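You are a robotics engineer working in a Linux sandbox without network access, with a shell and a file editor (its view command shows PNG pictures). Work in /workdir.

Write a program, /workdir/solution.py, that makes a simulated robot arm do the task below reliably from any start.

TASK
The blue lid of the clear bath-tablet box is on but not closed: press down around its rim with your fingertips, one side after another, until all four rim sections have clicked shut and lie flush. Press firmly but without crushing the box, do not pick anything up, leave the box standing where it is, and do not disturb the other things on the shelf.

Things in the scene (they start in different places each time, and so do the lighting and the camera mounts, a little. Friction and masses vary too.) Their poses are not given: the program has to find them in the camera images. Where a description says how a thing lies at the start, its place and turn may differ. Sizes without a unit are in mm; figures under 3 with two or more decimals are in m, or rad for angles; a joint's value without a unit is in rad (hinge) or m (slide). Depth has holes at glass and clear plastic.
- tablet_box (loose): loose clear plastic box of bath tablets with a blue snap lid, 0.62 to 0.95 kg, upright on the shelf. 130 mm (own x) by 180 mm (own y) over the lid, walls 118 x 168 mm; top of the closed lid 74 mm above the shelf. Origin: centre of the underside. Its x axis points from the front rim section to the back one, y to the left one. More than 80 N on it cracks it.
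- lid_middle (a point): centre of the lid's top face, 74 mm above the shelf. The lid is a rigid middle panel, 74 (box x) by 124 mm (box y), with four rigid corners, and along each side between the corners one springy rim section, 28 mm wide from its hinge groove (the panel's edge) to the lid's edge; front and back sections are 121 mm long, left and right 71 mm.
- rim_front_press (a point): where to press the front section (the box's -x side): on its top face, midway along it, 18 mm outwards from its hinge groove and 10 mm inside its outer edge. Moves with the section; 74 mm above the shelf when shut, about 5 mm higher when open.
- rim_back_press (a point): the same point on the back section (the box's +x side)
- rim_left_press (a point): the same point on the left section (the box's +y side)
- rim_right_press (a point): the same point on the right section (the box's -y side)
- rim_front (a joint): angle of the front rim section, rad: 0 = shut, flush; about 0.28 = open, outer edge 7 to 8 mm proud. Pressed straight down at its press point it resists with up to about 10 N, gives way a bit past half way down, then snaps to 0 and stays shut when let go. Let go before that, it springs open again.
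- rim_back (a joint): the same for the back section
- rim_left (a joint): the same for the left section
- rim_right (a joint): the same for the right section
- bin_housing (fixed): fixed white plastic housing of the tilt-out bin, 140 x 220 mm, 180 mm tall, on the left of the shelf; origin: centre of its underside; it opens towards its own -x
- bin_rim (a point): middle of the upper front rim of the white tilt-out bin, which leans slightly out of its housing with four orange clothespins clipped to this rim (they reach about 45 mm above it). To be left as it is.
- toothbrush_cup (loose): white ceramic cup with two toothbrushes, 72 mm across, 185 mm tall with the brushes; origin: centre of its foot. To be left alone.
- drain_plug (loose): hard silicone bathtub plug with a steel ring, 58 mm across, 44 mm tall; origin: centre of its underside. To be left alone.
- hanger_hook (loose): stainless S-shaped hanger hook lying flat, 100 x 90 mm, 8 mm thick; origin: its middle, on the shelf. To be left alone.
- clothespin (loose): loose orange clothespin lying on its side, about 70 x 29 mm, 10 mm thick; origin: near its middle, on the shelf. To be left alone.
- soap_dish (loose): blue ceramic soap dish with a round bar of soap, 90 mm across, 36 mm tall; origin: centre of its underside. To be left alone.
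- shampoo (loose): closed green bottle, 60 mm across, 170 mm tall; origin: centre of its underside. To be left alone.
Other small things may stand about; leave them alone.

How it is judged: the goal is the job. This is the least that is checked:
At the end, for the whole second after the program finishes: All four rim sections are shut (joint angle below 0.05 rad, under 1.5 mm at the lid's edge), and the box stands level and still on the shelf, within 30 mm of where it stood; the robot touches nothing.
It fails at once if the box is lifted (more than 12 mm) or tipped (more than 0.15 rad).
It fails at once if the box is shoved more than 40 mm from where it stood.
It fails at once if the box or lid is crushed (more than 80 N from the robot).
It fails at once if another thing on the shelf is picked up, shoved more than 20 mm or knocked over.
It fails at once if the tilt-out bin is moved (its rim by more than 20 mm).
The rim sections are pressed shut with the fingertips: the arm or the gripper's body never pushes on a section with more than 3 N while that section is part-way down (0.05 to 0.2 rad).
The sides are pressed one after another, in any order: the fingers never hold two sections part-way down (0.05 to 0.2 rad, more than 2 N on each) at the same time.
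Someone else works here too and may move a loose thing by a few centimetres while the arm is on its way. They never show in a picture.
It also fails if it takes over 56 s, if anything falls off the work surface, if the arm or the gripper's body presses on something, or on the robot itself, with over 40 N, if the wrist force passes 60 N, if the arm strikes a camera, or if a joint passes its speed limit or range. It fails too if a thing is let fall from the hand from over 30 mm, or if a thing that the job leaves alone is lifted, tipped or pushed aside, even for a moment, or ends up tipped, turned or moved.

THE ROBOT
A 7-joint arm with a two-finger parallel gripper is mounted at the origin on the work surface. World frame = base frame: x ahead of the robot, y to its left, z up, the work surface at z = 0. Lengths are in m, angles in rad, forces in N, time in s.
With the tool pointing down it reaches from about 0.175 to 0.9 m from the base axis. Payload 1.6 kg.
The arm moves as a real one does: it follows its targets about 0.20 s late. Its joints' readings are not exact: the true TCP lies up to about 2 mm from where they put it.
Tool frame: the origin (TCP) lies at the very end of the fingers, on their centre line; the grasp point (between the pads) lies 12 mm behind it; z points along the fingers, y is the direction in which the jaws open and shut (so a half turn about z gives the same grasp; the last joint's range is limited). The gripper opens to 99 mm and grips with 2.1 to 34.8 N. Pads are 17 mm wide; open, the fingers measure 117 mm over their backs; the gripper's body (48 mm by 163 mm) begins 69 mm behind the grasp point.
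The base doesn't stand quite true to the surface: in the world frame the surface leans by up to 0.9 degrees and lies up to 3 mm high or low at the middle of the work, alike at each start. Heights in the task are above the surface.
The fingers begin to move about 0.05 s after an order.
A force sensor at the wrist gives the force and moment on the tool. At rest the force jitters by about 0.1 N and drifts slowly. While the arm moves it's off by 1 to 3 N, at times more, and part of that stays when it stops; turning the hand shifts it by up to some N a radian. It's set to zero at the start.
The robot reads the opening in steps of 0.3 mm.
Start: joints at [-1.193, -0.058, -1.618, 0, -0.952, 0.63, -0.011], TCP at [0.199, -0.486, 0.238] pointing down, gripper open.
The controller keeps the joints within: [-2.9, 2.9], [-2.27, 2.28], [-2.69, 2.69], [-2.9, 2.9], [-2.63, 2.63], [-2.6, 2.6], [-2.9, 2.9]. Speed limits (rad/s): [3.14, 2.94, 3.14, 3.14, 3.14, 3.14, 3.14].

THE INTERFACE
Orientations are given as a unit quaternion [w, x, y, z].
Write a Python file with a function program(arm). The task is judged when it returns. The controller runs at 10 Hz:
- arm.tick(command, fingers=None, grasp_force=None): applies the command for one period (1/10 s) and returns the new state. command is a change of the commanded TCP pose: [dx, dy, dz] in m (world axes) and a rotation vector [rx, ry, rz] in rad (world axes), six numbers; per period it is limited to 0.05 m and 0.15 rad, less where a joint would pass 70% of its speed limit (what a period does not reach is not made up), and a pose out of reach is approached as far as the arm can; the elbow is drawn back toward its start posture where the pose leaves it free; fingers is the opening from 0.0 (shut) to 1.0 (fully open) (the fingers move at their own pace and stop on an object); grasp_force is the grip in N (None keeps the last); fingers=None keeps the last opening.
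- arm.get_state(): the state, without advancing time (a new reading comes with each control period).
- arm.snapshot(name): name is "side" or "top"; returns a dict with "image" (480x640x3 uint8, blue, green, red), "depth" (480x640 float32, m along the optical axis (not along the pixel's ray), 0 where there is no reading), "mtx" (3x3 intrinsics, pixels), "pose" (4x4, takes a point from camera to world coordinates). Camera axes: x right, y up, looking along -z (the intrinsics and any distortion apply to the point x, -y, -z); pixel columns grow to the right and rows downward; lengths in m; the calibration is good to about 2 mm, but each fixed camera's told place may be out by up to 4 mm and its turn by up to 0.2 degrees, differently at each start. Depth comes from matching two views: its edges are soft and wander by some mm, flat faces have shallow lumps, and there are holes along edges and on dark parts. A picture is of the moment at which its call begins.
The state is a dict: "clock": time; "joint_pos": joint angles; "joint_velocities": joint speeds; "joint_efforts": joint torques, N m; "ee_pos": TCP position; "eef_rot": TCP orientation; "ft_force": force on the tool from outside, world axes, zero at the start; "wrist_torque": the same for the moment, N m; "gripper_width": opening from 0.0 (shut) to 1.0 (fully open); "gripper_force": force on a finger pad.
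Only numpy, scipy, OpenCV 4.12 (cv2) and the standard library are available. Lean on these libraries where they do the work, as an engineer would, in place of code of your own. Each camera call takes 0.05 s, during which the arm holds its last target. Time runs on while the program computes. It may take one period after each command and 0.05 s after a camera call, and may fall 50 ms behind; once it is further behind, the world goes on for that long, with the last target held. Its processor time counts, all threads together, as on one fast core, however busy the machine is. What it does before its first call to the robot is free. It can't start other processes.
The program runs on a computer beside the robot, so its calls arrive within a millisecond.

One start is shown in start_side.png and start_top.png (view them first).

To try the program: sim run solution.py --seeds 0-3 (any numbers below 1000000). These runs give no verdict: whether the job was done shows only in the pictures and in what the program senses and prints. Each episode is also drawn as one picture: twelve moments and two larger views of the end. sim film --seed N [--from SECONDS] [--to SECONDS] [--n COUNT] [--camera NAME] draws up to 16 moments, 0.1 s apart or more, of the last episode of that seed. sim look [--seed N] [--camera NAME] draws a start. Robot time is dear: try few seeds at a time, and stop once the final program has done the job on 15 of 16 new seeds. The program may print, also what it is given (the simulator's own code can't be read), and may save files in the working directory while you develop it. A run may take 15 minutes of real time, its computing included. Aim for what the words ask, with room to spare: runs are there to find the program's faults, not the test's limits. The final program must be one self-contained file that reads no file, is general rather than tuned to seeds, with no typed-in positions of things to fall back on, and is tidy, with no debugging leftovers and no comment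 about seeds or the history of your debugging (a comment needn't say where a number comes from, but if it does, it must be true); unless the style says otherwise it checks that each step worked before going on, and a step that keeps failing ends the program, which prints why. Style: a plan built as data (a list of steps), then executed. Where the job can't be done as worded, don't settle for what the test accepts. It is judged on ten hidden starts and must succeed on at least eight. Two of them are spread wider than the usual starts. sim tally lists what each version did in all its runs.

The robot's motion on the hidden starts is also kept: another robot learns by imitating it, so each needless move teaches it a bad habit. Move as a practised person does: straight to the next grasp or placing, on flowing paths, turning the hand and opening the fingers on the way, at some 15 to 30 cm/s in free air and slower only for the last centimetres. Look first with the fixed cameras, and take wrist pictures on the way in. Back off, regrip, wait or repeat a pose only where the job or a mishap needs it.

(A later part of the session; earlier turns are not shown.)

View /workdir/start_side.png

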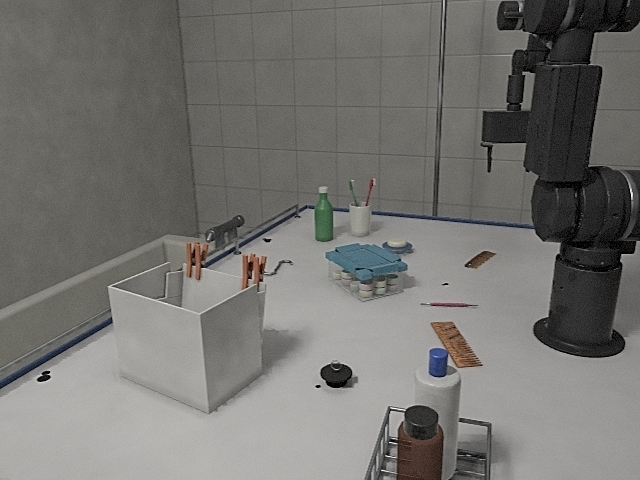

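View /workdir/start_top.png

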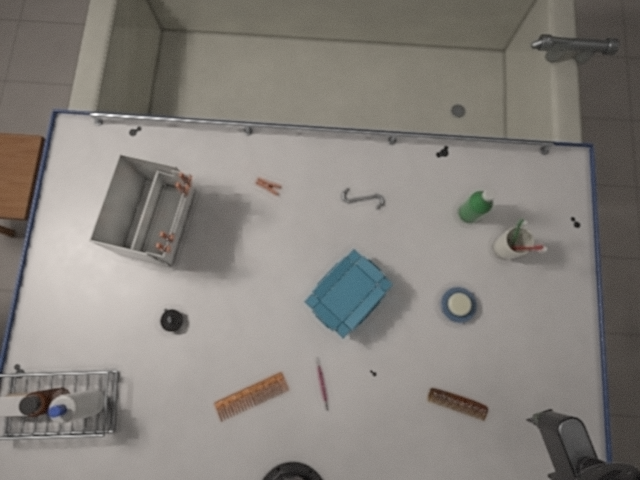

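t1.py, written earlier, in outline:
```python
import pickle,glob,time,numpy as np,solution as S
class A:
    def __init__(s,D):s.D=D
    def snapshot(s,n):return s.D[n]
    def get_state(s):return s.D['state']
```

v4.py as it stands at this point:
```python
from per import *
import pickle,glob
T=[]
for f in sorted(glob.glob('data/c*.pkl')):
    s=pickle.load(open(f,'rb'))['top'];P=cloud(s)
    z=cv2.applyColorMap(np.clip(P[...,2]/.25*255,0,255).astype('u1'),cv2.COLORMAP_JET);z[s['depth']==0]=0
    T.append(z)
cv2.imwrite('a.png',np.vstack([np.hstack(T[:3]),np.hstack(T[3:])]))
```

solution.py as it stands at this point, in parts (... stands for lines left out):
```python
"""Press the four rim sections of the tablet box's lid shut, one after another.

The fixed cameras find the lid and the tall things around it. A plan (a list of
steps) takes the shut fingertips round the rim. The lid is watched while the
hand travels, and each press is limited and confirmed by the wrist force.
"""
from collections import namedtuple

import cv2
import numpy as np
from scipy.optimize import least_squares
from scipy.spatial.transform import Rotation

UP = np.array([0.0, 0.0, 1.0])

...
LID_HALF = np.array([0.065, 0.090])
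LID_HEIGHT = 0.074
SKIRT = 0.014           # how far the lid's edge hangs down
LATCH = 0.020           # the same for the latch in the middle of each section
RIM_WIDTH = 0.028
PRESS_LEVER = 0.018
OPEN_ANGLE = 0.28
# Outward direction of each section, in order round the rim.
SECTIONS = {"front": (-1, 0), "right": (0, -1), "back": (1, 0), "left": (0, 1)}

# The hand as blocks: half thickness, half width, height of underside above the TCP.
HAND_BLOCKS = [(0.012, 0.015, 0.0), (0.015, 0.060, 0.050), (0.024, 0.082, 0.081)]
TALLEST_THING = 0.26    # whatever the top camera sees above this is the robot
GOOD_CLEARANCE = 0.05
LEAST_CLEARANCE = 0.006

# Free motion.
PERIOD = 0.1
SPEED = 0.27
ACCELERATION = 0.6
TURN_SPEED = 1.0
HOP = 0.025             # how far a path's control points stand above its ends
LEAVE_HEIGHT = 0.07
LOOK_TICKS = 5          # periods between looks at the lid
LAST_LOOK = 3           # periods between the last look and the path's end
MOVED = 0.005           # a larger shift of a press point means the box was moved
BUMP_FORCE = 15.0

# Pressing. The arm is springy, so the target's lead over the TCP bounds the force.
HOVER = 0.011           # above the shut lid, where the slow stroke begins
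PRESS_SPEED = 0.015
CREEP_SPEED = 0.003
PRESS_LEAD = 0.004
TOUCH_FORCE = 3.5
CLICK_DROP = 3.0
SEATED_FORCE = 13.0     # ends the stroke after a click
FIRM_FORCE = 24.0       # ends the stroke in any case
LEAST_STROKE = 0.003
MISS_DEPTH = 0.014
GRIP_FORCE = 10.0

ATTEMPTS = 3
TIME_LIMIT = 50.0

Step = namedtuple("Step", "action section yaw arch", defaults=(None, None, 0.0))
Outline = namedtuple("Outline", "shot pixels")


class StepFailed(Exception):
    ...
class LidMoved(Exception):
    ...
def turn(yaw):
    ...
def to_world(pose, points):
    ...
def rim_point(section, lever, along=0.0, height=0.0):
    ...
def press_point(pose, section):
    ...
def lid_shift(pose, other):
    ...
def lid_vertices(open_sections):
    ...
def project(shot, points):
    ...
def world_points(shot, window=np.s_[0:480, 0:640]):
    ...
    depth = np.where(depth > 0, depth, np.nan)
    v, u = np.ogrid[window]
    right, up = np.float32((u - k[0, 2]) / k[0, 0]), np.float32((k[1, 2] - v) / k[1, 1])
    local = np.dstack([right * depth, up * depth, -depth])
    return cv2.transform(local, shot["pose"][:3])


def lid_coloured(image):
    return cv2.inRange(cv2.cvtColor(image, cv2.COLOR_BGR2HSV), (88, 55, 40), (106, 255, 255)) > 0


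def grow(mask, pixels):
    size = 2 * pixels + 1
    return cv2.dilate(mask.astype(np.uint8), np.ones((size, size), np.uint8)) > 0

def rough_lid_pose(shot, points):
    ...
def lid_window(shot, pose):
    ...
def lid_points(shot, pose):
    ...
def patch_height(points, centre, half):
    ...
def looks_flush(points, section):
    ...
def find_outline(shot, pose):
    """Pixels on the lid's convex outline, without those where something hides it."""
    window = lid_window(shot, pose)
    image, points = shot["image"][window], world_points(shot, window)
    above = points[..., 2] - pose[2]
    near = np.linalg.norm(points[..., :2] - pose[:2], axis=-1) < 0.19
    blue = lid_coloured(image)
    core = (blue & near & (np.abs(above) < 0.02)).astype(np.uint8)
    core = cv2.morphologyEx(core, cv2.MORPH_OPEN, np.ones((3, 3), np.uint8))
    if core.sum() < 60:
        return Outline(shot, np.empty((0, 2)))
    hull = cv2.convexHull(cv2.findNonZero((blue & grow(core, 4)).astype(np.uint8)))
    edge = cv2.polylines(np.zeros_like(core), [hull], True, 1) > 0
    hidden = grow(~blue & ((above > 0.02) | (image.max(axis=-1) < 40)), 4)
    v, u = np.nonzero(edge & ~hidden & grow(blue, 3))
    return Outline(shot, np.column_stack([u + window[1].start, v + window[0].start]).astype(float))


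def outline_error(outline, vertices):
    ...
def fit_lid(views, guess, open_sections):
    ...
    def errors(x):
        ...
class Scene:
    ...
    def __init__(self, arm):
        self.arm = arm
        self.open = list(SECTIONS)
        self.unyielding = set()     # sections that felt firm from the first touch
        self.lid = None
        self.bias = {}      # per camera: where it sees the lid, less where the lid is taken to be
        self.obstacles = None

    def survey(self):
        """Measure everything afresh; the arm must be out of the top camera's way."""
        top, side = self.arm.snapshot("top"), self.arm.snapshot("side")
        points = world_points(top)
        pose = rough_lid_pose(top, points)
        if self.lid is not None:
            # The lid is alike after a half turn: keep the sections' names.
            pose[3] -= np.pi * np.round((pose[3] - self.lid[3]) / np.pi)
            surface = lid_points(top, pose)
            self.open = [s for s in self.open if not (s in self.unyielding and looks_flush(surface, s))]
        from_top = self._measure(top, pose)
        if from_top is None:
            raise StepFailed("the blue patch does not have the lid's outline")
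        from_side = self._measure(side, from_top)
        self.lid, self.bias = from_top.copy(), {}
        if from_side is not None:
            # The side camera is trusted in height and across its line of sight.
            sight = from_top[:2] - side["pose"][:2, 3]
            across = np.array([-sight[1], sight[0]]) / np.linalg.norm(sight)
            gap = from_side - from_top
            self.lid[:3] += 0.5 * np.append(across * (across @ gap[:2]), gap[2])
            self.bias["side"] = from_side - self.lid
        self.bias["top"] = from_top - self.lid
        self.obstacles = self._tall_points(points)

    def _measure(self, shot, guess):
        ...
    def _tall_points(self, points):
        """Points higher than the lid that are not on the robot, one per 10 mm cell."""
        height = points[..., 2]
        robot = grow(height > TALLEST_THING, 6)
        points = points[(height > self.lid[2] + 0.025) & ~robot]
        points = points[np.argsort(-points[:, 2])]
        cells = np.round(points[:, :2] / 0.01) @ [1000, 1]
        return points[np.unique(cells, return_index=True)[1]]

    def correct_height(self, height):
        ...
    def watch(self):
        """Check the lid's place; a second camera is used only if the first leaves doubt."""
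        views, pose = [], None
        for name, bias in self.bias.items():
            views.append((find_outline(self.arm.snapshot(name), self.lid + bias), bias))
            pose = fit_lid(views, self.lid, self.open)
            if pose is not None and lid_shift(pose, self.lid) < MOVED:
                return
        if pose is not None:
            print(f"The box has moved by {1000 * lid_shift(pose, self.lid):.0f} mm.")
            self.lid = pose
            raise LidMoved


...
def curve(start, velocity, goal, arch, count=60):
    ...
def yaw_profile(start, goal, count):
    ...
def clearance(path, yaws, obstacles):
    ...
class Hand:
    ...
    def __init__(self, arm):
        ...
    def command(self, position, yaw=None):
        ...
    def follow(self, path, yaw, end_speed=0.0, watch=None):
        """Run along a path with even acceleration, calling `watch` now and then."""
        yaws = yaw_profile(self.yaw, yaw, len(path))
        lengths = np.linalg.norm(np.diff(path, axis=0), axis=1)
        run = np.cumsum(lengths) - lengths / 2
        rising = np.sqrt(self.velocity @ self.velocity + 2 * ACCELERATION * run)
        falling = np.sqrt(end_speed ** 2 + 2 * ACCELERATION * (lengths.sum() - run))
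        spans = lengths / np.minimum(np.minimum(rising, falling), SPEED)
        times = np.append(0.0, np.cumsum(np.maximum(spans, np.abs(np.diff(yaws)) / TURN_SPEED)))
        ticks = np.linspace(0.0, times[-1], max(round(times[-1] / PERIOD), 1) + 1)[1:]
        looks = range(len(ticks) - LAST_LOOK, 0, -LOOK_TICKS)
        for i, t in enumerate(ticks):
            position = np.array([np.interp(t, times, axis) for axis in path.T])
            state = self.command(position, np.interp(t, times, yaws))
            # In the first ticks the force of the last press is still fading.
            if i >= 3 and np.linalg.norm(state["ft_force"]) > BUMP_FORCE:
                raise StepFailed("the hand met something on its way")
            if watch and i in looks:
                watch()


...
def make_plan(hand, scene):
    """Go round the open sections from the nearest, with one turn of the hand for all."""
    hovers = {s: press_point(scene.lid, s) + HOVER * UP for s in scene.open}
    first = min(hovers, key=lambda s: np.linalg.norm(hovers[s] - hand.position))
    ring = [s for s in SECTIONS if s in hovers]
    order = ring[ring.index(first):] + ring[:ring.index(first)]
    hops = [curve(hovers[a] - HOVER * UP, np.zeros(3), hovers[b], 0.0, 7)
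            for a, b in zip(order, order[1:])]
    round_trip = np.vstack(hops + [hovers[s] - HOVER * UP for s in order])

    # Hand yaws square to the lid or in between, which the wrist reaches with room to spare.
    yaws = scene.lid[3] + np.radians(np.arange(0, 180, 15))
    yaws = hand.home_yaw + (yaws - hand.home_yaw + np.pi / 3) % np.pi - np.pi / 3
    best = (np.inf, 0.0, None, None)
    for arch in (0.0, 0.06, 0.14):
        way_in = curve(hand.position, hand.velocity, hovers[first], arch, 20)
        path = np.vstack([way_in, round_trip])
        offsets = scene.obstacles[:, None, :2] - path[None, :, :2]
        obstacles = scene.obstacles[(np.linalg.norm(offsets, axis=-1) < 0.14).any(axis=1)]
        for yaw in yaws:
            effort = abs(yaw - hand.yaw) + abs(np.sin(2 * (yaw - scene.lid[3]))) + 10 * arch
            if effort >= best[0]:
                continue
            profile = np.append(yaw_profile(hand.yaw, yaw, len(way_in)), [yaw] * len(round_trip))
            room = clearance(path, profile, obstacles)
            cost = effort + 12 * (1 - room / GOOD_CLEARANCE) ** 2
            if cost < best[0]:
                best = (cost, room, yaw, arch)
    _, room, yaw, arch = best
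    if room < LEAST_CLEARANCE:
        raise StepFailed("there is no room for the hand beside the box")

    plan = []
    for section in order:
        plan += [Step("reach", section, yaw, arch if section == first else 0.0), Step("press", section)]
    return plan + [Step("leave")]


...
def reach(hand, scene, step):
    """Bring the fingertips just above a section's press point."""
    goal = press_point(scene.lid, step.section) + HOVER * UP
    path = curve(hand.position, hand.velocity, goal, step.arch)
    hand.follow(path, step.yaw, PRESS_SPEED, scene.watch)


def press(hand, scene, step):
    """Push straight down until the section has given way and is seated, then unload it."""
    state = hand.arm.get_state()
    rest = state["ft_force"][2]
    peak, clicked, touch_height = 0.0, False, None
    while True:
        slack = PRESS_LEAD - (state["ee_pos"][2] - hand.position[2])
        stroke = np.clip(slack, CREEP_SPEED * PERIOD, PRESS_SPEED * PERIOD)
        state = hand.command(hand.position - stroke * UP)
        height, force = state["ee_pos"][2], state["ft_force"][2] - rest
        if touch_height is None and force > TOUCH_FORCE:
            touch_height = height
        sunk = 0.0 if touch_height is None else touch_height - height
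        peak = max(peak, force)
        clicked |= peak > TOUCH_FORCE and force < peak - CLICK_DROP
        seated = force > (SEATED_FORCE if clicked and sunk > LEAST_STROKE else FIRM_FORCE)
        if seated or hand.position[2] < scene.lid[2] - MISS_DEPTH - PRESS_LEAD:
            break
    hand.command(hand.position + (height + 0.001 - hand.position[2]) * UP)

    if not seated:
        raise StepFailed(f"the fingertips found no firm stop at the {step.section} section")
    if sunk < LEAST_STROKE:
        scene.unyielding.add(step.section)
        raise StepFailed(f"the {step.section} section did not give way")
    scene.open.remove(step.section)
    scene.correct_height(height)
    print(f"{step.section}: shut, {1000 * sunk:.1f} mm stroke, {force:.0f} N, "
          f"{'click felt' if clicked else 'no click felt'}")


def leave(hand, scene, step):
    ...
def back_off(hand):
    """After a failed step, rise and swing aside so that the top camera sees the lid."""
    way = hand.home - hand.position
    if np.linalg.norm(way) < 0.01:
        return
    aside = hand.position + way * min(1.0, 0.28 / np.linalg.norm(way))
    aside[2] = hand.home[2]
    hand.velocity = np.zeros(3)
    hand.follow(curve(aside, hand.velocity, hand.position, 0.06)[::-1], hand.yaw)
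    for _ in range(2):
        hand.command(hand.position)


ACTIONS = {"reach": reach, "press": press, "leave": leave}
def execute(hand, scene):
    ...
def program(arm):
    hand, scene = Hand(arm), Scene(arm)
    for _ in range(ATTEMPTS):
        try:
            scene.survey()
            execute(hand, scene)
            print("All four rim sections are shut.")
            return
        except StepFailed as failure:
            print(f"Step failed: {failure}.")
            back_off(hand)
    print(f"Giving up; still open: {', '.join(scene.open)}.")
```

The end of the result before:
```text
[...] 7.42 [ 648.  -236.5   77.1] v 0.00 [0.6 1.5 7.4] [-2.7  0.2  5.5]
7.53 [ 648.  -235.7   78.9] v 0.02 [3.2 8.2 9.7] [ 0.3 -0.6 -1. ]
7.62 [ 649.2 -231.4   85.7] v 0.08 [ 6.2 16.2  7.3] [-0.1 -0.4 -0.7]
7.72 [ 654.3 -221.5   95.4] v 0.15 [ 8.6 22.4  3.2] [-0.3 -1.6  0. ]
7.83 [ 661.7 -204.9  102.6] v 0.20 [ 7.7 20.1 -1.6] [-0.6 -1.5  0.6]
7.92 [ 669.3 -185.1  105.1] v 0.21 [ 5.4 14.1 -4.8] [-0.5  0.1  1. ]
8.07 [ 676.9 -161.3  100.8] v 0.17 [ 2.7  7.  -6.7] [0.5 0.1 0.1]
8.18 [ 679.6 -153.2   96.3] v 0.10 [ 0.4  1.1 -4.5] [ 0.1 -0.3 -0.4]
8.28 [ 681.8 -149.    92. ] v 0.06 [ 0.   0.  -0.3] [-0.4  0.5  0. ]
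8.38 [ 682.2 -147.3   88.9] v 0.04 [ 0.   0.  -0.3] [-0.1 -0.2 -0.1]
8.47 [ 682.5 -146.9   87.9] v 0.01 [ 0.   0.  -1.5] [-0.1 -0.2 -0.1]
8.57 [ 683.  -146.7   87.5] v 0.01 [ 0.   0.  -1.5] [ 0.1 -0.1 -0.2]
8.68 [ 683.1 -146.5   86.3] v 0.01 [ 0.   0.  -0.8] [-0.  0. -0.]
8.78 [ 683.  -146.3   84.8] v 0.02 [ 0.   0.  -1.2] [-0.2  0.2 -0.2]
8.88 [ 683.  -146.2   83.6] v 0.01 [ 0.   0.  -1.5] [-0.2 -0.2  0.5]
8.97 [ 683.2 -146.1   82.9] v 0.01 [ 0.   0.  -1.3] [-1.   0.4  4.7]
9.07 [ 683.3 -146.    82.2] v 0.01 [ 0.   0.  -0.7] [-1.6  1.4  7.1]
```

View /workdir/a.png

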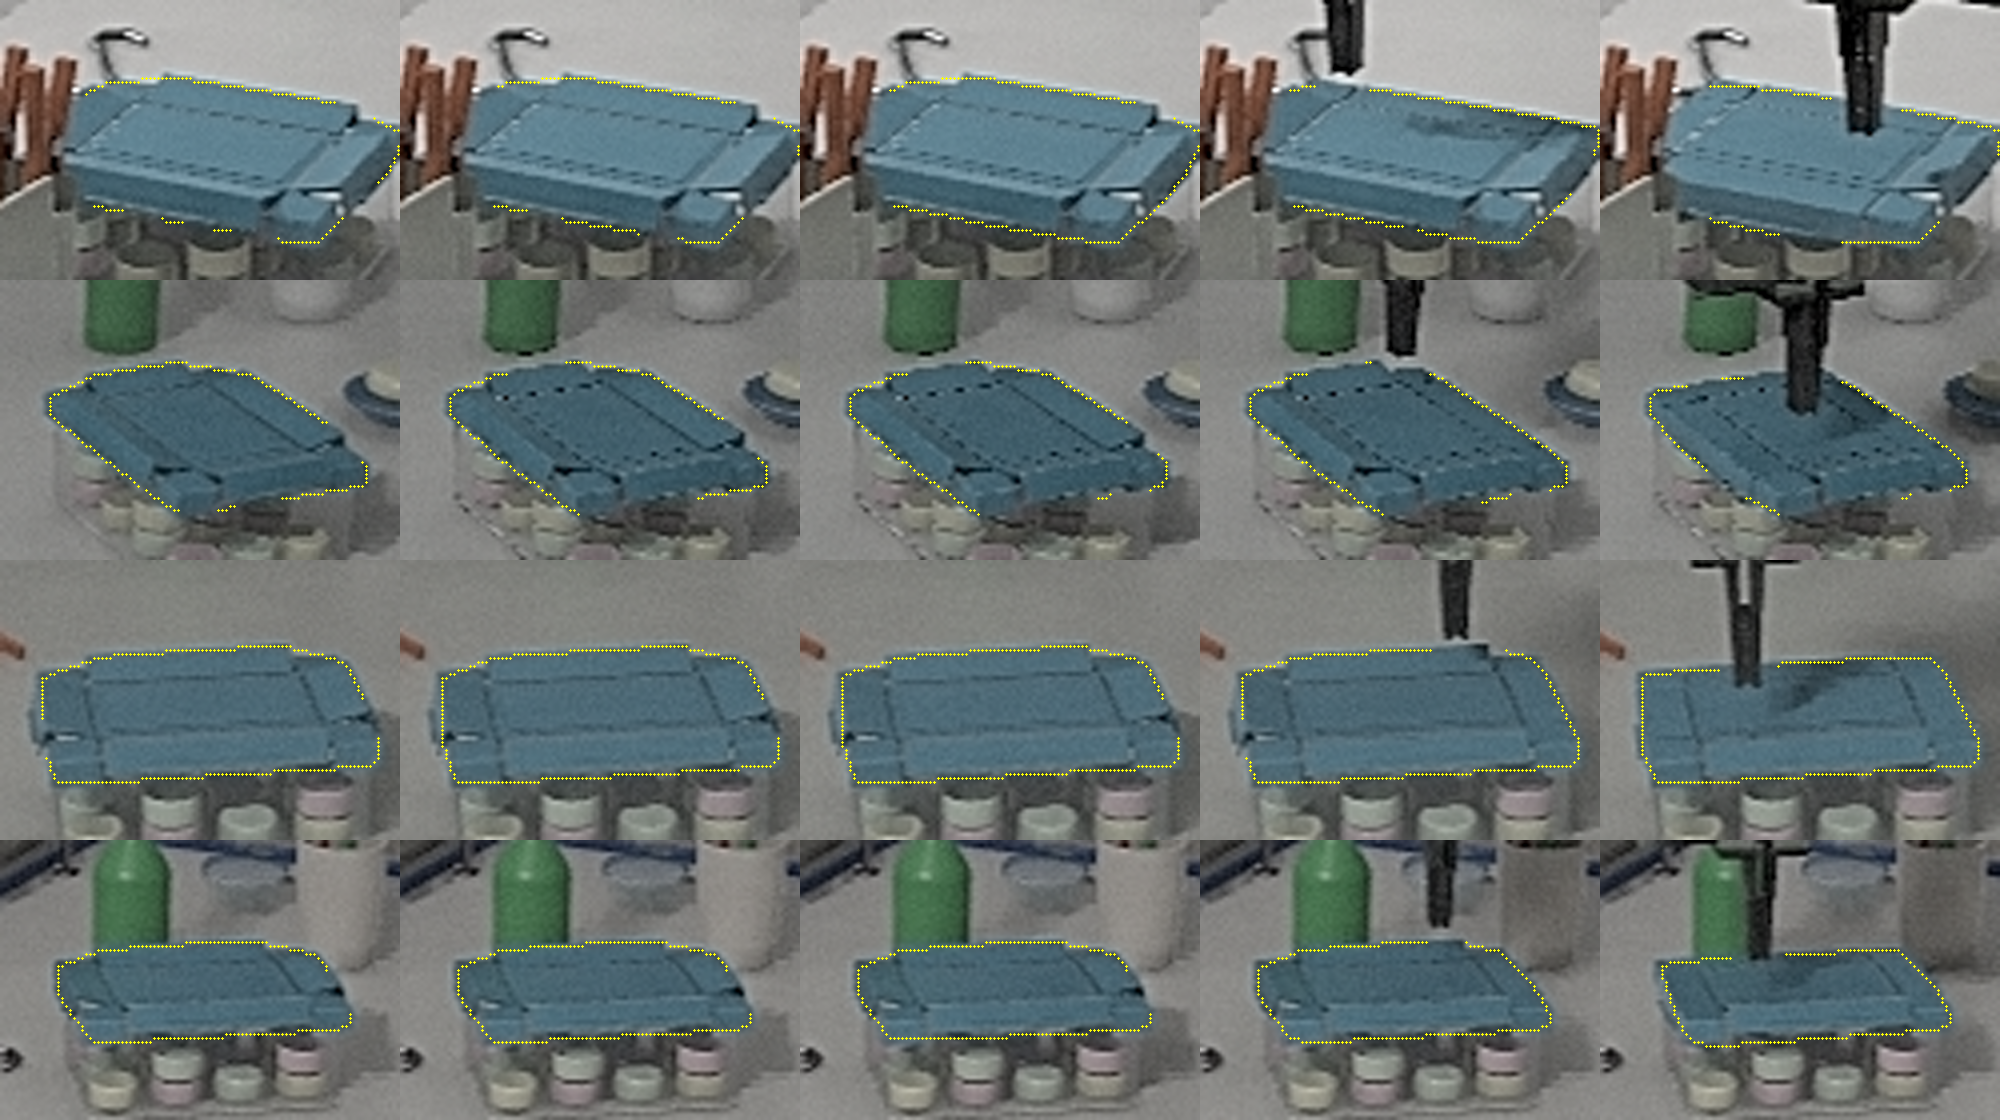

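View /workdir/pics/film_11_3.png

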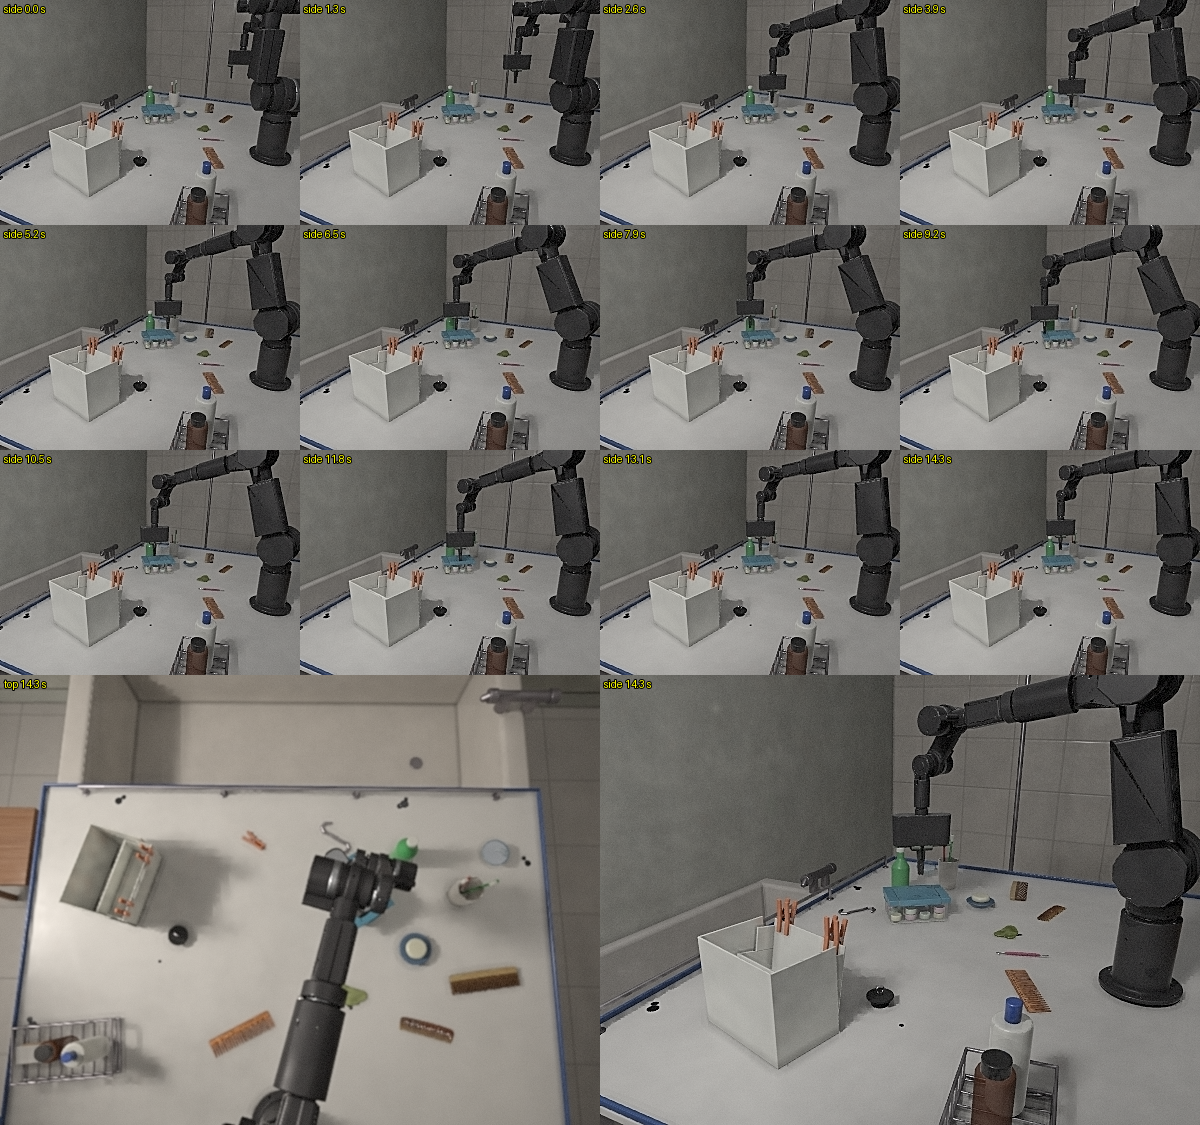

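```bash
cd /workdir; python3 - <<'E'
s=open('solution.py').read()
def rep(a,b):
    global s
    assert s.count(a)==1,a
    s=s.replace(a,b)
rep("from collections import namedtuple\n","from collections import namedtuple\nfrom itertools import permutations\n")
rep("LOOK_TICKS = 5          # periods between looks at the lid\nLAST_LOOK = 3           # periods between the last look and the path's end\n","LOOK_TICKS = 7          # periods between looks at the lid; the last is at the path's end\nUNLOAD_TICKS = 3        # periods in which the force of the last press fades\n")
rep("MOVED = 0.005","MOVED = 0.006")
rep("HOVER = 0.011","HOVER = 0.012")
rep("PRESS_SPEED = 0.015\n","TOUCH_SPEED = 0.02\nPRESS_SPEED = 0.015\n")
rep("TIME_LIMIT = 50.0","TIME_LIMIT = 45.0")
rep("LEAVE_HEIGHT = 0.07\n","LEAVE_HEIGHT = 0.07\nBACK_OFF = 0.32\n")
rep("range(len(ticks) - LAST_LOOK, 0, -LOOK_TICKS)","range(len(ticks) - 1, UNLOAD_TICKS, -LOOK_TICKS)")
rep('''            # In the first ticks the force of the last press is still fading.
            if i >= 3 and np.linalg.norm(state["ft_force"]) > BUMP_FORCE:
''','''            if i >= UNLOAD_TICKS and np.linalg.norm(state["ft_force"]) > BUMP_FORCE:
                self.command(np.array(state["ee_pos"]))
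''')
rep('''    """Go round the open sections from the nearest, with one turn of the hand for all."""''','''    """Go round the open sections the shortest way, with one turn of the hand for all."""''')
rep('''    first = min(hovers, key=lambda s: np.linalg.norm(hovers[s] - hand.position))
    ring = [s for s in SECTIONS if s in hovers]
    order = ring[ring.index(first):] + ring[:ring.index(first)]
''','''
    def length(order):
        stops = [hand.position] + [hovers[s] for s in order]
        return np.linalg.norm(np.diff(stops, axis=0), axis=1).sum()

    order = min(permutations(hovers), key=length)
    first = order[0]
''')
rep("# Outward direction of each section, in order round the rim.","# Outward direction of each section. The lid is alike after a half turn, so front and back\n# (and with them left and right) may be named the other way round.")
rep("hand.follow(path, step.yaw, PRESS_SPEED, scene.watch)","hand.follow(path, step.yaw, TOUCH_SPEED, scene.watch)")
rep('''        slack = PRESS_LEAD - (state["ee_pos"][2] - hand.position[2])
        stroke = np.clip(slack, CREEP_SPEED * PERIOD, PRESS_SPEED * PERIOD)
        state = hand.command(hand.position - stroke * UP)
''','''        if touch_height is None:
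            speed = TOUCH_SPEED
        else:
            slack = PRESS_LEAD - (state["ee_pos"][2] - hand.position[2])
            speed = np.clip(slack / PERIOD, CREEP_SPEED, PRESS_SPEED)
        state = hand.command(hand.position - speed * PERIOD * UP)
''')
rep("0.28 / np.linalg.norm(way)","BACK_OFF / np.linalg.norm(way)")
rep("        self.obstacles = None\n","        self.obstacles = np.empty((0, 3))\n")
rep("self.obstacles = self._tall_points(points)","self.obstacles = np.vstack([self.obstacles, self._tall_points(points)])")
rep('''        points = points[(height > self.lid[2] + 0.025) & ~robot]
''','''        points = points[(height > self.lid[2] + 0.025) & ~robot]
        from_tcp = points - self.arm.get_state()["ee_pos"]
        on_fingers = (np.linalg.norm(from_tcp[:, :2], axis=1) < 0.08) & (from_tcp[:, 2] > -0.03)
        points = points[~on_fingers]
''')
rep('''    for _ in range(ATTEMPTS):
        try:
''','''    for attempt in range(ATTEMPTS):
        try:
            if attempt:
                back_off(hand)
''')
rep('''{failure}.")
            back_off(hand)
''','''{failure}.")
''')
rep("""    print(f"Giving up; still open: {', '.join(scene.open)}.")""","""    print(f"Giving up; not confirmed shut: {', '.join(scene.open) or 'none'}.")""")
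open('solution.py','w').write(s)
E
cat > inj.py <<'E'

_p2=program
def program(arm):
    # fault injection: believe the lid is somewhere else
    w=Scene.watch;st={'n':0}
    def watch(self):
        st['n']+=1
        if MODE==0 and st['n']==3: self.lid=self.lid+[.03,-.025,0,.2]
        if MODE==0 and st['n']==7: self.lid=self.lid+[-.02,.03,0,-.1]
        if MODE==1:
            return
        w(self)
    Scene.watch=watch
    sv=Scene.survey
    def survey(self):
        sv(self);st['s']=st.get('s',0)+1
        if MODE==1 and st['s']<3:
            s=min(self.open,key=lambda s:np.linalg.norm(press_point(self.lid,s)-arm.get_state()['ee_pos']))
            out=press_point(self.lid,s)-self.lid[:3];out/=np.linalg.norm(out)
            self.lid[:3]+=out*(-.035 if st['s']==1 else .03)
    Scene.survey=survey
    _p2(arm)
E
for m in 0 1; do (cat solution.py wrap.py inj.py; echo "MODE=$m") > dev$m.py; done; sim run dev0.py --seeds 5; sim run dev1.py --seeds 6
```

```text
seed 5: ran (12.85 s)
  peaks (forces smoothed over 0.04 s; joint_speed as a share of its limit): {'wrist_N': 19.37, 'joint_speed': 0.31}
  printed:
       t 0.10 d 0.676 [219] [-0.9  1.2  0.   5.1]
       t 0.10 d 0.676 [151] [  3.3   2.1   0.  -44. ]
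    lid [0.5875 0.0453 0.0752 1.2346] {'side': [0.0015, 0.0013, 0.0003, -0.044], 'top': [-0.0017, -0.0008, -0.0003, 0.0]} 0.1
    plan Step(action='reach', section='front', yaw=np.float64(1.2345648710981443), arch=0.0) -0.73
       t 0.85 d 0.585 [156] [-1.  -0.3  0.   9.5]
       t 1.60 d 0.403 [153] [-1.2 -1.1  0.  28.1]
       t 2.35 d 0.220 [155] [ -30.5   24.2    0.  -212.7]
       t 2.40 d 0.207 [155, 219] [ -29.9   24.8    0.  -207.8]
    The box has moved by 49 mm.
    plan Step(action='reach', section='front', yaw=np.float64(1.2267300918748651), arch=0.0) -0.04
       t 3.15 d 0.063 [147] [-0.9 -0.1  0.  16.1]
    front: shut, 5.7 mm stroke, 15 N, click felt
       t 5.20 d 0.077 [149] [-0.7  0.4  0.  20.5]
    left: shut, 5.3 mm stroke, 13 N, click felt
       t 7.25 d 0.055 [122] [ 0.9 -0.8  0.   9.1]
    back: shut, 6.7 mm stroke, 13 N, click felt
       t 9.30 d 0.106 [137] [ 21.4 -31.6   0.   99.5]
       t 9.35 d 0.108 [137, 94] [ 19.1 -30.3   0.  120.2]
    The box has moved by 42 mm.
    plan Step(action='reach', section='right', yaw=np.float64(1.24692243750309), arch=0.0) 0.02
    right: shut, 6.0 mm stroke, 16 N, click felt
    All four rim sections are shut.
    /workdir/ex/r12224.pkl
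seed 5 drawn, picture: /workdir/pics/film_12_5.png
1 run
seed 6: ran (23.55 s, 0.05 s of it while the program computed)
  peaks (forces smoothed over 0.04 s; joint_speed as a share of its limit): {'wrist_N': 26.05, 'joint_speed': 0.19}
  printed:
       t 0.10 d 0.696 [214] [  0.3   0.2   0.  -10. ]
       t 0.10 d 0.695 [127] [-4.4 12.1  0.  39.5]
    lid [0.6754 0.04   0.0792 0.3804] {'side': [-0.0051, 0.0117, 0.0026, 0.0395], 'top': [-0.0007, -0.0004, -0.0026, 0.0]} 0.15
    plan Step(action='reach', section='front', yaw=np.float64(1.9511492836886741), arch=0.0) -0.01
    Step failed: the front section did not give way.
       t 6.75 d 0.365 [214] [ 0.7 -0.2  0.  -0.3]
       t 6.75 d 0.363 [127] [-4.5 12.2  0.  39.9]
    lid [0.6149 0.0159 0.079  0.3791] {'side': [-0.0052, 0.0119, 0.0028, 0.0399], 'top': [-0.0007, -0.0004, -0.0028, 0.0]} 6.75
    plan Step(action='reach', section='front', yaw=np.float64(1.9498618712389975), arch=0.0) -0.0
    Step failed: the fingertips found no firm stop at the front section.
       t 12.05 d 0.413 [213] [ 1.   1.3  0.  -8.5]
       t 12.05 d 0.413 [127] [-3.8 11.   0.  35.1]
    lid [0.6429 0.027  0.0786 0.383 ] {'side': [-0.0045, 0.0106, 0.0026, 0.0351], 'top': [-0.0007, -0.0004, -0.0026, 0.0]} 12.05
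    plan Step(action='reach', section='front', yaw=np.float64(1.9538276078460683), arch=0.0) 0.0
    front: shut, 4.9 mm stroke, 19 N, click felt
    right: shut, 6.6 mm stroke, 15 N, click felt
    back: shut, 7.0 mm stroke, 16 N, click felt
    left: shut, 5.9 mm stroke, 17 N, click felt
    All four rim sections are shut.
    /workdir/ex/r44096.pkl
seed 6 drawn, picture: /workdir/pics/film_13_6.png
1 run
```

```bash
cd /workdir; sim run solution.py --seeds 100-107
```

```text
seed 100: ran (11.8 s)
  peaks (forces smoothed over 0.04 s; joint_speed as a share of its limit): {'wrist_N': 20.61, 'joint_speed': 0.19}
  printed:
    left: shut, 6.1 mm stroke, 13 N, click felt
    front: shut, 6.7 mm stroke, 16 N, click felt
    right: shut, 5.2 mm stroke, 17 N, click felt
    back: shut, 5.2 mm stroke, 16 N, click felt
    All four rim sections are shut.
seed 101: ran (11.7 s)
  peaks (forces smoothed over 0.04 s; joint_speed as a share of its limit): {'wrist_N': 22.83, 'joint_speed': 0.35}
  printed:
    front: shut, 6.8 mm stroke, 14 N, click felt
    left: shut, 5.3 mm stroke, 17 N, click felt
    back: shut, 6.4 mm stroke, 19 N, click felt
    right: shut, 6.6 mm stroke, 18 N, click felt
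    All four rim sections are shut.
seed 102: ran (12.2 s)
  peaks (forces smoothed over 0.04 s; joint_speed as a share of its limit): {'wrist_N': 22.31, 'joint_speed': 0.2}
  printed:
    left: shut, 5.7 mm stroke, 16 N, click felt
    front: shut, 6.7 mm stroke, 18 N, click felt
    right: shut, 6.9 mm stroke, 19 N, click felt
    back: shut, 5.5 mm stroke, 16 N, click felt
    All four rim sections are shut.
seed 103: ran (11.7 s)
  peaks (forces smoothed over 0.04 s; joint_speed as a share of its limit): {'wrist_N': 22.33, 'joint_speed': 0.18}
  printed:
    front: shut, 6.0 mm stroke, 13 N, click felt
    right: shut, 6.3 mm stroke, 17 N, click felt
    back: shut, 6.6 mm stroke, 18 N, click felt
    left: shut, 7.3 mm stroke, 17 N, click felt
    All four rim sections are shut.
seed 104: ran (12.06 s, 0.06 s of it while the program computed)
  peaks (forces smoothed over 0.04 s; joint_speed as a share of its limit): {'wrist_N': 18.58, 'joint_speed': 0.21}
  printed:
    left: shut, 6.3 mm stroke, 13 N, click felt
    front: shut, 6.2 mm stroke, 16 N, click felt
    right: shut, 5.2 mm stroke, 16 N, click felt
    back: shut, 7.2 mm stroke, 14 N, click felt
    All four rim sections are shut.
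seed 105: ran (12.4 s, 0.05 s of it while the program computed)
  peaks (forces smoothed over 0.04 s; joint_speed as a share of its limit): {'wrist_N': 23.57, 'joint_speed': 0.26}
  printed:
    front: shut, 5.1 mm stroke, 20 N, click felt
    right: shut, 6.8 mm stroke, 14 N, click felt
    back: shut, 6.3 mm stroke, 19 N, click felt
    left: shut, 5.1 mm stroke, 19 N, click felt
    All four rim sections are shut.
seed 106: ran (12.2 s)
  peaks (forces smoothed over 0.04 s; joint_speed as a share of its limit): {'wrist_N': 19.08, 'joint_speed': 0.26}
  printed:
    left: shut, 6.1 mm stroke, 14 N, click felt
    front: shut, 6.6 mm stroke, 17 N, click felt
    right: shut, 6.3 mm stroke, 16 N, click felt
    back: shut, 5.5 mm stroke, 14 N, click felt
    All four rim sections are shut.
seed 107: ran (12.16 s, 0.06 s of it while the program computed)
  peaks (forces smoothed over 0.04 s; joint_speed as a share of its limit): {'wrist_N': 20.26, 'joint_speed': 0.23}
  printed:
    left: shut, 5.8 mm stroke, 15 N, click felt
    front: shut, 6.7 mm stroke, 19 N, click felt
    right: shut, 6.9 mm stroke, 17 N, click felt
    back: shut, 5.3 mm stroke, 15 N, click felt
    All four rim sections are shut.
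seed 100 drawn, picture: /workdir/pics/film_21_100.png
seed 101 drawn, picture: /workdir/pics/film_21_101.png
seed 102 drawn, picture: /workdir/pics/film_21_102.png
seed 103 drawn, picture: /workdir/pics/film_21_103.png
seed 104 drawn, picture: /workdir/pics/film_21_104.png
seed 105 drawn, picture: /workdir/pics/film_21_105.png
seed 106 drawn, picture: /workdir/pics/film_21_106.png
seed 107 drawn, picture: /workdir/pics/film_21_107.png
8 run
```

```bash
cd /workdir; cat > m.py <<'E'
import cv2,glob,sys,numpy as np
fs=sorted(glob.glob(sys.argv[1]));T=[]
for f in fs:
    im=cv2.imread(f);a=cv2.resize(im[0:225,0:300],(600,450),interpolation=cv2.INTER_CUBIC);b=cv2.resize(im[450:675,900:1200],(600,450),interpolation=cv2.INTER_CUBIC);e=im[675:1125,600:1200]
    d=cv2.absdiff(a,b)*3
    t=np.hstack([d[150:420,80:520],e[150:420,80:520]]);cv2.putText(t,f[-7:-4],(5,20),0,.7,(0,255,255),2);T.append(t)
cv2.imwrite('a.png',np.vstack([np.hstack(T[i:i+2]) for i in range(0,len(T),2)]))
E
python3 m.py 'pics/film_21_*'
```

View /workdir/a.png

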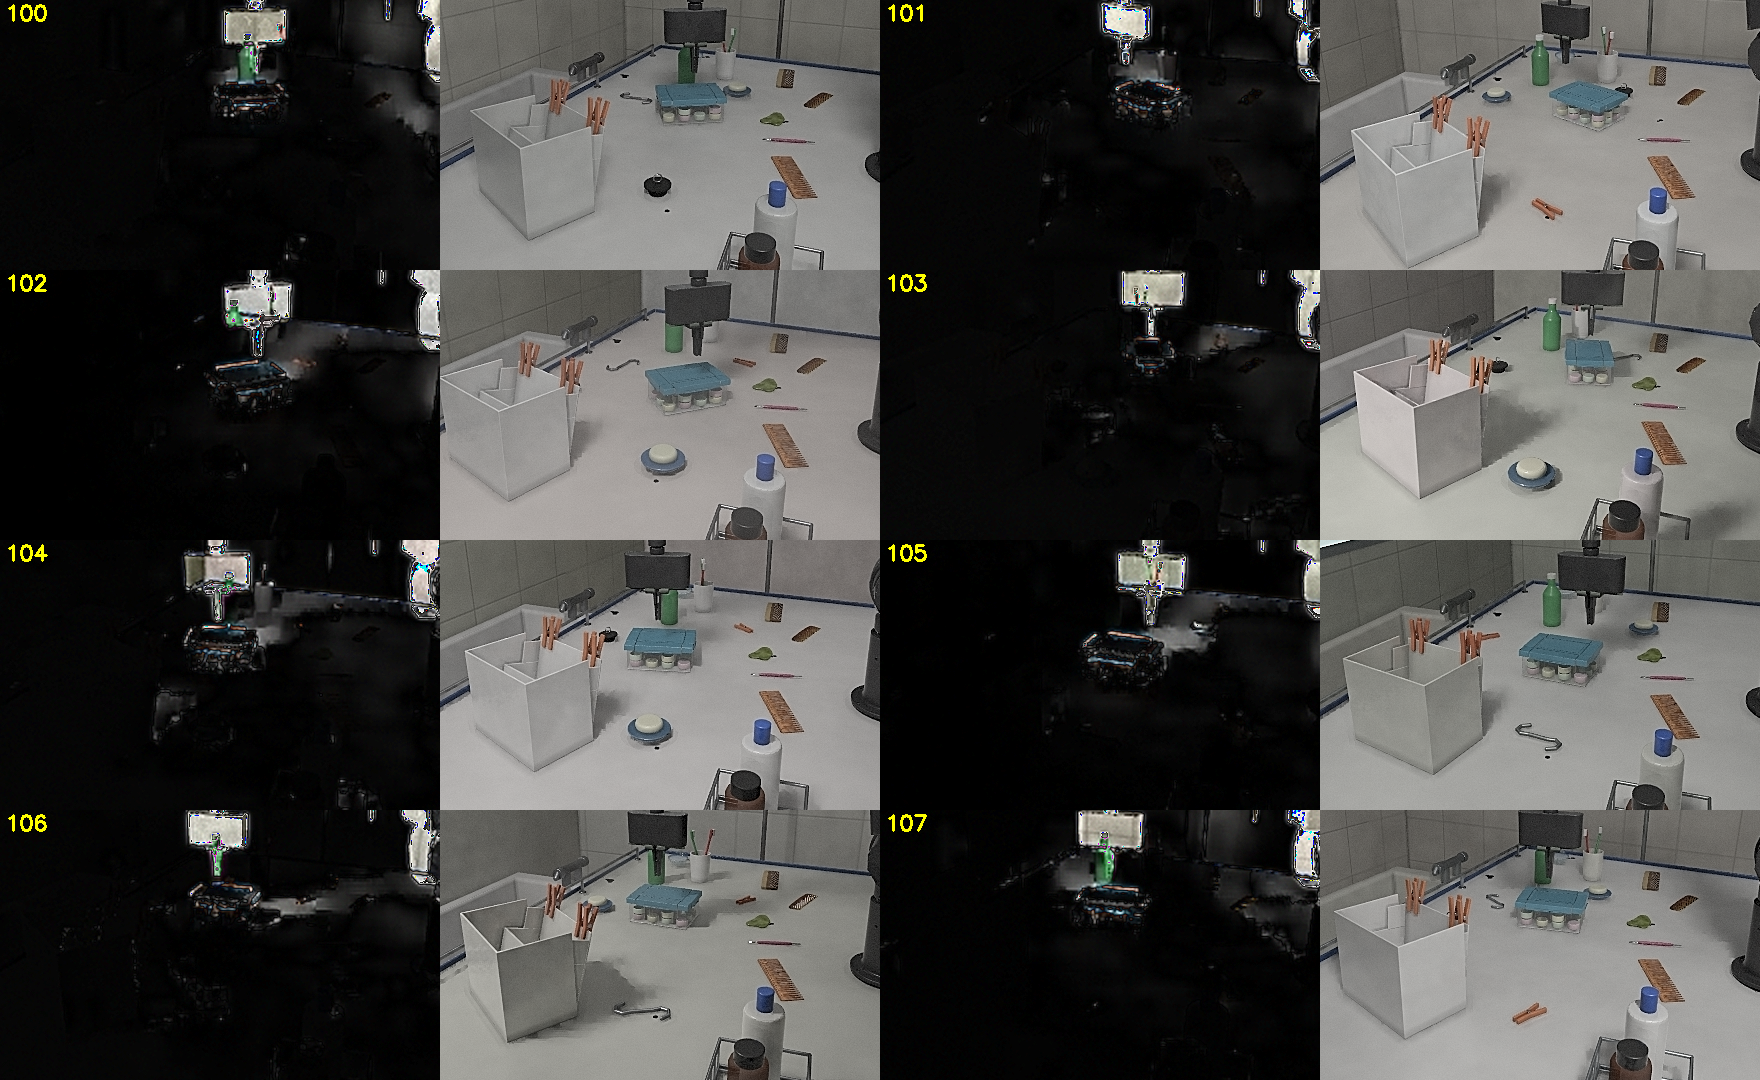

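```bash
cd /workdir; cat > t4.py <<'E'
import pickle,glob,numpy as np,solution as S,copy
class A:
    def __init__(s,D):s.D=D
    def snapshot(s,n):return s.D[n]
    def get_state(s):return s.D['state']
Ds=[pickle.load(open(f,'rb')) for f in sorted(glob.glob('data/c*.pkl'))]
for f in('ex/r44096.pkl',):
    l,sh=pickle.load(open(f,'rb'));Ds.append({'state':sh[0][1],'top':sh[0][2],'side':sh[1][2]})
def run(D):
    sc=S.Scene(A(D))
    try:sc.survey()
    except S.StepFailed:return None
    return sc
base=[run(D) for D in Ds]
def rep(name,fn):
    o=[]
    for D,b in zip(Ds,base):
        E=copy.deepcopy(D);fn(E,b);s=run(E)
        if s is None:o.append(' FAIL');continue
        p=s.lid.copy();p[3]-=np.pi*round((p[3]-b.lid[3])/np.pi);o.append('%4.1f%s'%(1e3*S.lid_shift(p,b.lid),' ' if 'side' in s.bias else '*'))
    print('%-26s'%name,*o)
for g in([.45]*3,[.65]*3,[1.5]*3,[1.9]*3,[.88,1,1.12],[.8,1,1.2],[1.12,1,.88],[1.2,1,.8],[1,1.1,1],[1,.9,1]):
    def fn(E,b):
        for c in('top','side'):E[c]['image']=np.clip(E[c]['image']*np.array(g),0,255).astype('u1')
    rep(str(g),fn)
for cut in(-15,0,15,25):
    def fn(E,b):
        s=E['side'];u,v=S.project(s,b.lid[:3]).astype(int);s['image'][:,:u+cut]=150;s['depth'][:,:u+cut]=.8
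    rep('side cut %d'%cut,fn)
for gap in(.06,.04,.025,.015):
    o=[]
    for D,b in zip(Ds,base):
        sc=copy.copy(b);c=S.to_world(b.lid,np.array([.065+gap,0,0]));w=np.array([S.to_world(b.lid,np.array([.065+gap,y,z])) for y in np.arange(-.11,.11,.01) for z in(.05,.13)])
        sc.obstacles=np.vstack([b.obstacles,w]);h=S.Hand(A(D))
        try:p=S.make_plan(h,sc);o.append('%4.0f/%.2f'%(np.degrees(p[0].yaw-b.lid[3])%180,p[0].arch))
        except S.StepFailed:o.append('no room')
    print(gap,*o)
E
python3 t4.py
```

```text
[0.45, 0.45, 0.45]          1.7*  2.6   3.3*  3.7*  3.0*  1.2*  3.0*
[0.65, 0.65, 0.65]          1.0   0.7   1.8*  0.4   1.1   0.5   0.2 
[1.5, 1.5, 1.5]             0.9   0.2   0.0   0.4   0.2   0.2   0.2 
[1.9, 1.9, 1.9]             0.7   0.2   0.1   0.4   0.4   0.8   0.3 
[0.88, 1, 1.12]             FAIL  FAIL  FAIL  FAIL  FAIL  FAIL  FAIL
[0.8, 1, 1.2]               FAIL  FAIL  FAIL  FAIL  FAIL  FAIL  FAIL
[1.12, 1, 0.88]             FAIL  FAIL  FAIL  FAIL  FAIL  FAIL  4.1*
[1.2, 1, 0.8]               FAIL  FAIL  FAIL  FAIL  FAIL  FAIL  FAIL
[1, 1.1, 1]                 1.2   0.4   FAIL  FAIL  FAIL  2.1   FAIL
[1, 0.9, 1]                 FAIL  FAIL  FAIL  FAIL  FAIL  FAIL  FAIL
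side cut -15                0.9   0.6   0.2   3.6*  0.2   2.3   0.8 
side cut 0                  1.3   0.7   0.5   3.6*  0.1   2.4   0.9 
side cut 15                 1.0*  3.7*  0.8   3.6*  1.9*  2.5   2.7*
side cut 25                 1.0*  3.7*  1.4*  3.6*  1.9*  0.7*  2.7*
0.06    0/0.00    0/0.00  180/0.00    0/0.00  180/0.00    0/0.00    0/0.00
0.04    0/0.00    0/0.00  180/0.00    0/0.00  180/0.00    0/0.00    0/0.00
0.025    0/0.00    0/0.00  180/0.00    0/0.00  180/0.00    0/0.00    0/0.00
0.015 no room no room no room no room no room no room no room
```

```bash
cd /workdir; python3 - <<'E'
s=open('solution.py').read()
def rep(a,b):
    global s
    assert s.count(a)==1,a
    s=s.replace(a,b)
rep('''def lid_coloured(image):
    return cv2.inRange(cv2.cvtColor(image, cv2.COLOR_BGR2HSV), (88, 55, 40), (106, 255, 255)) > 0
''','''def take_picture(arm, camera):
    """A snapshot with its colours scaled so that the shelf is a neutral grey."""
    shot = arm.snapshot(camera)
    sparse = np.s_[0:480:8, 0:640:8]
    shelf = shot["image"][sparse][np.abs(world_points(shot, sparse)[..., 2]) < 0.02]
    gains = SHELF_GREY / np.maximum(np.median(shelf, axis=0), 1.0)
    return {**shot, "image": cv2.transform(shot["image"], np.diag(gains))}


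def lid_coloured(image):
    return cv2.inRange(cv2.cvtColor(image, cv2.COLOR_BGR2HSV), *LID_HSV) > 0
''')
rep("# The hand as blocks","""# Colours, once a picture is balanced against the shelf.
SHELF_GREY = 150.0
LID_HSV = ((88, 60, 40), (110, 255, 255))
ROBOT_DARK = 40

# The hand as blocks""")
rep("image.max(axis=-1) < 40","image.max(axis=-1) < ROBOT_DARK")
rep('self.arm.snapshot("top"), self.arm.snapshot("side")','take_picture(self.arm, "top"), take_picture(self.arm, "side")')
rep("self.arm.snapshot(name)","take_picture(self.arm, name)")
open('solution.py','w').write(s)
E
python3 t4.py; python3 t1.py | grep -A40 '^0$' | cut -c1-90; python3 - <<'E'
import pickle,glob,numpy as np,solution as S,cv2
from t1 import A
for f in sorted(glob.glob('data/c*.pkl')):
    a=A(pickle.load(open(f,'rb')));sc=S.Scene(a);sc.survey()
    for c in('top','side'):
        s=S.take_picture(a,c);L=(S.world_points(s)-sc.lid[:3])@S.turn(sc.lid[3]);m=(abs(L)<[.055,.08,.015]).all(-1)
        print(c,np.percentile(cv2.cvtColor(s['image'],cv2.COLOR_BGR2HSV)[m],[5,50,95],axis=0).T.tolist())
E
```

```text
[0.45, 0.45, 0.45]          0.2   0.2   0.1   0.4   0.3   0.6   0.4 
[0.65, 0.65, 0.65]          0.1   0.2   0.3   0.2   0.4   0.1   0.6 
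[1.5, 1.5, 1.5]             0.1   0.1   0.1   0.0   0.1   0.1   0.1 
[1.9, 1.9, 1.9]             0.7   0.5   0.5   1.4   0.3   1.1   FAIL
[0.88, 1, 1.12]             0.1   0.0   0.3   0.2   0.2   0.2   0.2 
[0.8, 1, 1.2]               0.1   0.1   0.3   0.4   0.2   0.0   0.3 
[1.12, 1, 0.88]             0.1   0.1   0.2   0.1   0.2   0.1   0.1 
[1.2, 1, 0.8]               0.1   0.2   0.2   0.1   0.4   0.1   0.7 
[1, 1.1, 1]                 0.0   0.0   0.0   0.0   0.0   0.0   0.0 
[1, 0.9, 1]                 0.0   0.0   0.0   0.0   0.0   0.0   0.0 
side cut -15                1.3   1.0   0.1   3.8*  0.2   3.0   0.9 
side cut 0                  1.6   1.3   0.5   3.8*  0.2   3.0   0.9 
side cut 15                 1.0*  3.7*  0.8   3.8*  2.1*  3.2   2.8*
side cut 25                 1.0*  3.7*  1.8*  3.8*  2.1*  1.2*  2.8*
0.06    0/0.00    0/0.00  180/0.00    0/0.00    0/0.00    0/0.00    0/0.00
0.04    0/0.00    0/0.00  180/0.00    0/0.00    0/0.00    0/0.00    0/0.00
0.025    0/0.00    0/0.00  180/0.00    0/0.00    0/0.00    0/0.00    0/0.00
0.015 no room no room no room no room no room no room no room
0
     n 160 x [-0.  -0.1  0.5] in 0.96 mean -0.41 sv 0.86 nfev 3
     n 199 x [ 0.2 -0.1 -0. ] in 0.89 mean -0.53 sv 1.28 nfev 3
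0.7333
     n 159 x [-0.2 -0.3  0.6] in 0.96 mean -0.45 sv 0.83 nfev 4
     n 199 x [ 0.1 -0.1  0.6] in 0.90 mean -0.51 sv 1.32 nfev 4
1.1333
     n 159 x [-1.8  1.   1.8] in 0.96 mean -0.32 sv 0.85 nfev 5
     n 198 x [ 0.2 -0.2 -0. ] in 0.89 mean -0.54 sv 1.29 nfev 3
1.5333
     n 159 x [-1.8  0.8  3.1] in 0.96 mean -0.34 sv 0.85 nfev 5
     n 199 x [ 0.3 -0.3  0.3] in 0.90 mean -0.53 sv 1.33 nfev 3
1.9333
     n 159 x [-0.5 -0.3 -0. ] in 0.96 mean -0.44 sv 0.83 nfev 4
     n 199 x [ 0.4 -0.2  0.2] in 0.90 mean -0.53 sv 1.32 nfev 3
2.3333
     n 159 x [-1.7  1.2  1.6] in 0.96 mean -0.32 sv 0.84 nfev 5
     n 198 x [ 0.2 -0.4  0.6] in 0.88 mean -0.57 sv 1.29 nfev 4
2.7333
     n 159 x [-2.5  1.2  3.4] in 0.96 mean -0.29 sv 0.83 nfev 5
     n 123 x [-0.1 -1.6  0.5] in 0.94 mean -0.28 sv 1.06 nfev 4
3.1333
     n 169 x [-0.5  0.1 -0.4] in 0.96 mean -0.46 sv 0.87 nfev 3
     n 68 x [-1.7 -1.7 -0.8] in 0.91 mean -0.37 sv 0.98 nfev 5
3.5333
     n 160 x [-0.3 -0.4  0.4] in 0.96 mean -0.46 sv 0.83 nfev 3
3.9333
     n 160 x [-0.1 -0.2 -0.2] in 0.94 mean -0.47 sv 0.87 nfev 4
5.0333
     n 148 x [-1.7  0.8  2. ] in 0.96 mean -0.33 sv 0.81 nfev 5
10.2333
     n 161 x [-2.3  2.4  1.8] in 0.96 mean -0.42 sv 0.94 nfev 4
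     n 80 x [ 1.7 -1.7  2.1] in 0.99 mean 0.16 sv 1.13 nfev 5
15.4333
     n 160 x [-1.6  2.2  2. ] in 0.96 mean -0.29 sv 0.95 nfev 5
     n 103 x [-1.1  0.2  1.3] in 0.90 mean -0.38 sv 0.94 nfev 4
19.3333
     n 160 x [-1.7  0.1  1.2] in 0.95 mean -0.34 sv 0.85 nfev 4
     n 76 x [-2.1  0.2  1.7] in 0.95 mean -0.25 sv 0.77 nfev 4
23.4333
     n 178 x [ 2.  -1.5 -1.4] in 0.98 mean -0.52 sv 0.84 nfev 4
     n 197 x [-2.3 -0.1 -1. ] in 0.97 mean -0.03 sv 1.68 nfev 5
     n 158 x [-2.8  2.8 -2.4] in 0.97 mean -0.21 sv 0.86 nfev 6
top [[99.0, 99.0, 100.0], [105.0, 121.0, 127.0], [116.0, 132.0, 142.5]]
side [[99.0, 100.0, 100.0], [88.0, 98.0, 112.0], [101.0, 123.0, 132.0]]
     n 201 x [-2.7 -1.4  1.4] in 0.97 mean -0.06 sv 1.59 nfev 4
     n 161 x [-3.1  2.3 -0.3] in 0.96 mean -0.12 sv 0.94 nfev 4
top [[99.0, 99.0, 100.0], [106.70000000000002, 123.0, 131.0], [116.0, 134.0, 143.0]]
side [[99.0, 100.0, 100.0], [86.0, 96.0, 111.0], [102.0, 125.0, 136.04999999999995]]
     n 241 x [ 1.2 -1.6  2.1] in 0.92 mean -0.38 sv 1.70 nfev 5
     n 142 x [ 6.  -4.2  1.3] in 0.94 mean -0.25 sv 0.89 nfev 7
top [[98.0, 99.0, 99.0], [88.0, 115.0, 121.0], [120.0, 137.0, 150.0]]
side [[99.0, 99.0, 100.0], [72.0, 88.0, 105.0], [101.0, 139.0, 156.0]]
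     n 196 x [-4.3  3.3  2.4] in 0.95 mean -0.12 sv 1.56 nfev 6
     n 154 x [ 3.3  1.5 -1.3] in 1.00 mean 0.14 sv 0.65 nfev 5
top [[99.0, 100.0, 100.0], [113.0, 122.0, 128.0], [114.0, 131.0, 143.0]]
side [[99.0, 100.0, 101.0], [87.0, 96.0, 108.0], [103.0, 120.0, 133.0]]
     n 223 x [-1.2  0.2 -2.5] in 0.95 mean -0.20 sv 1.64 nfev 4
     n 151 x [ 3.6  2.2 -4.7] in 1.00 mean -0.13 sv 0.82 nfev 5
top [[100.0, 100.0, 101.0], [75.0, 118.0, 123.0], [124.0, 142.0, 169.0]]
side [[99.0, 100.0, 100.0], [81.0, 94.0, 107.39999999999986], [110.6, 135.0, 144.0]]
     n 206 x [-3.1 -1.7 -0.7] in 0.97 mean -0.08 sv 1.67 nfev 6
     n 196 x [-3.9  3.8 -2.8] in 0.90 mean -0.37 sv 0.95 nfev 5
top [[100.0, 100.0, 101.0], [103.0, 120.0, 124.0], [134.0, 153.0, 168.0]]
side [[100.0, 101.0, 102.0], [83.0, 92.0, 101.0], [118.0, 139.0, 150.0]]
```

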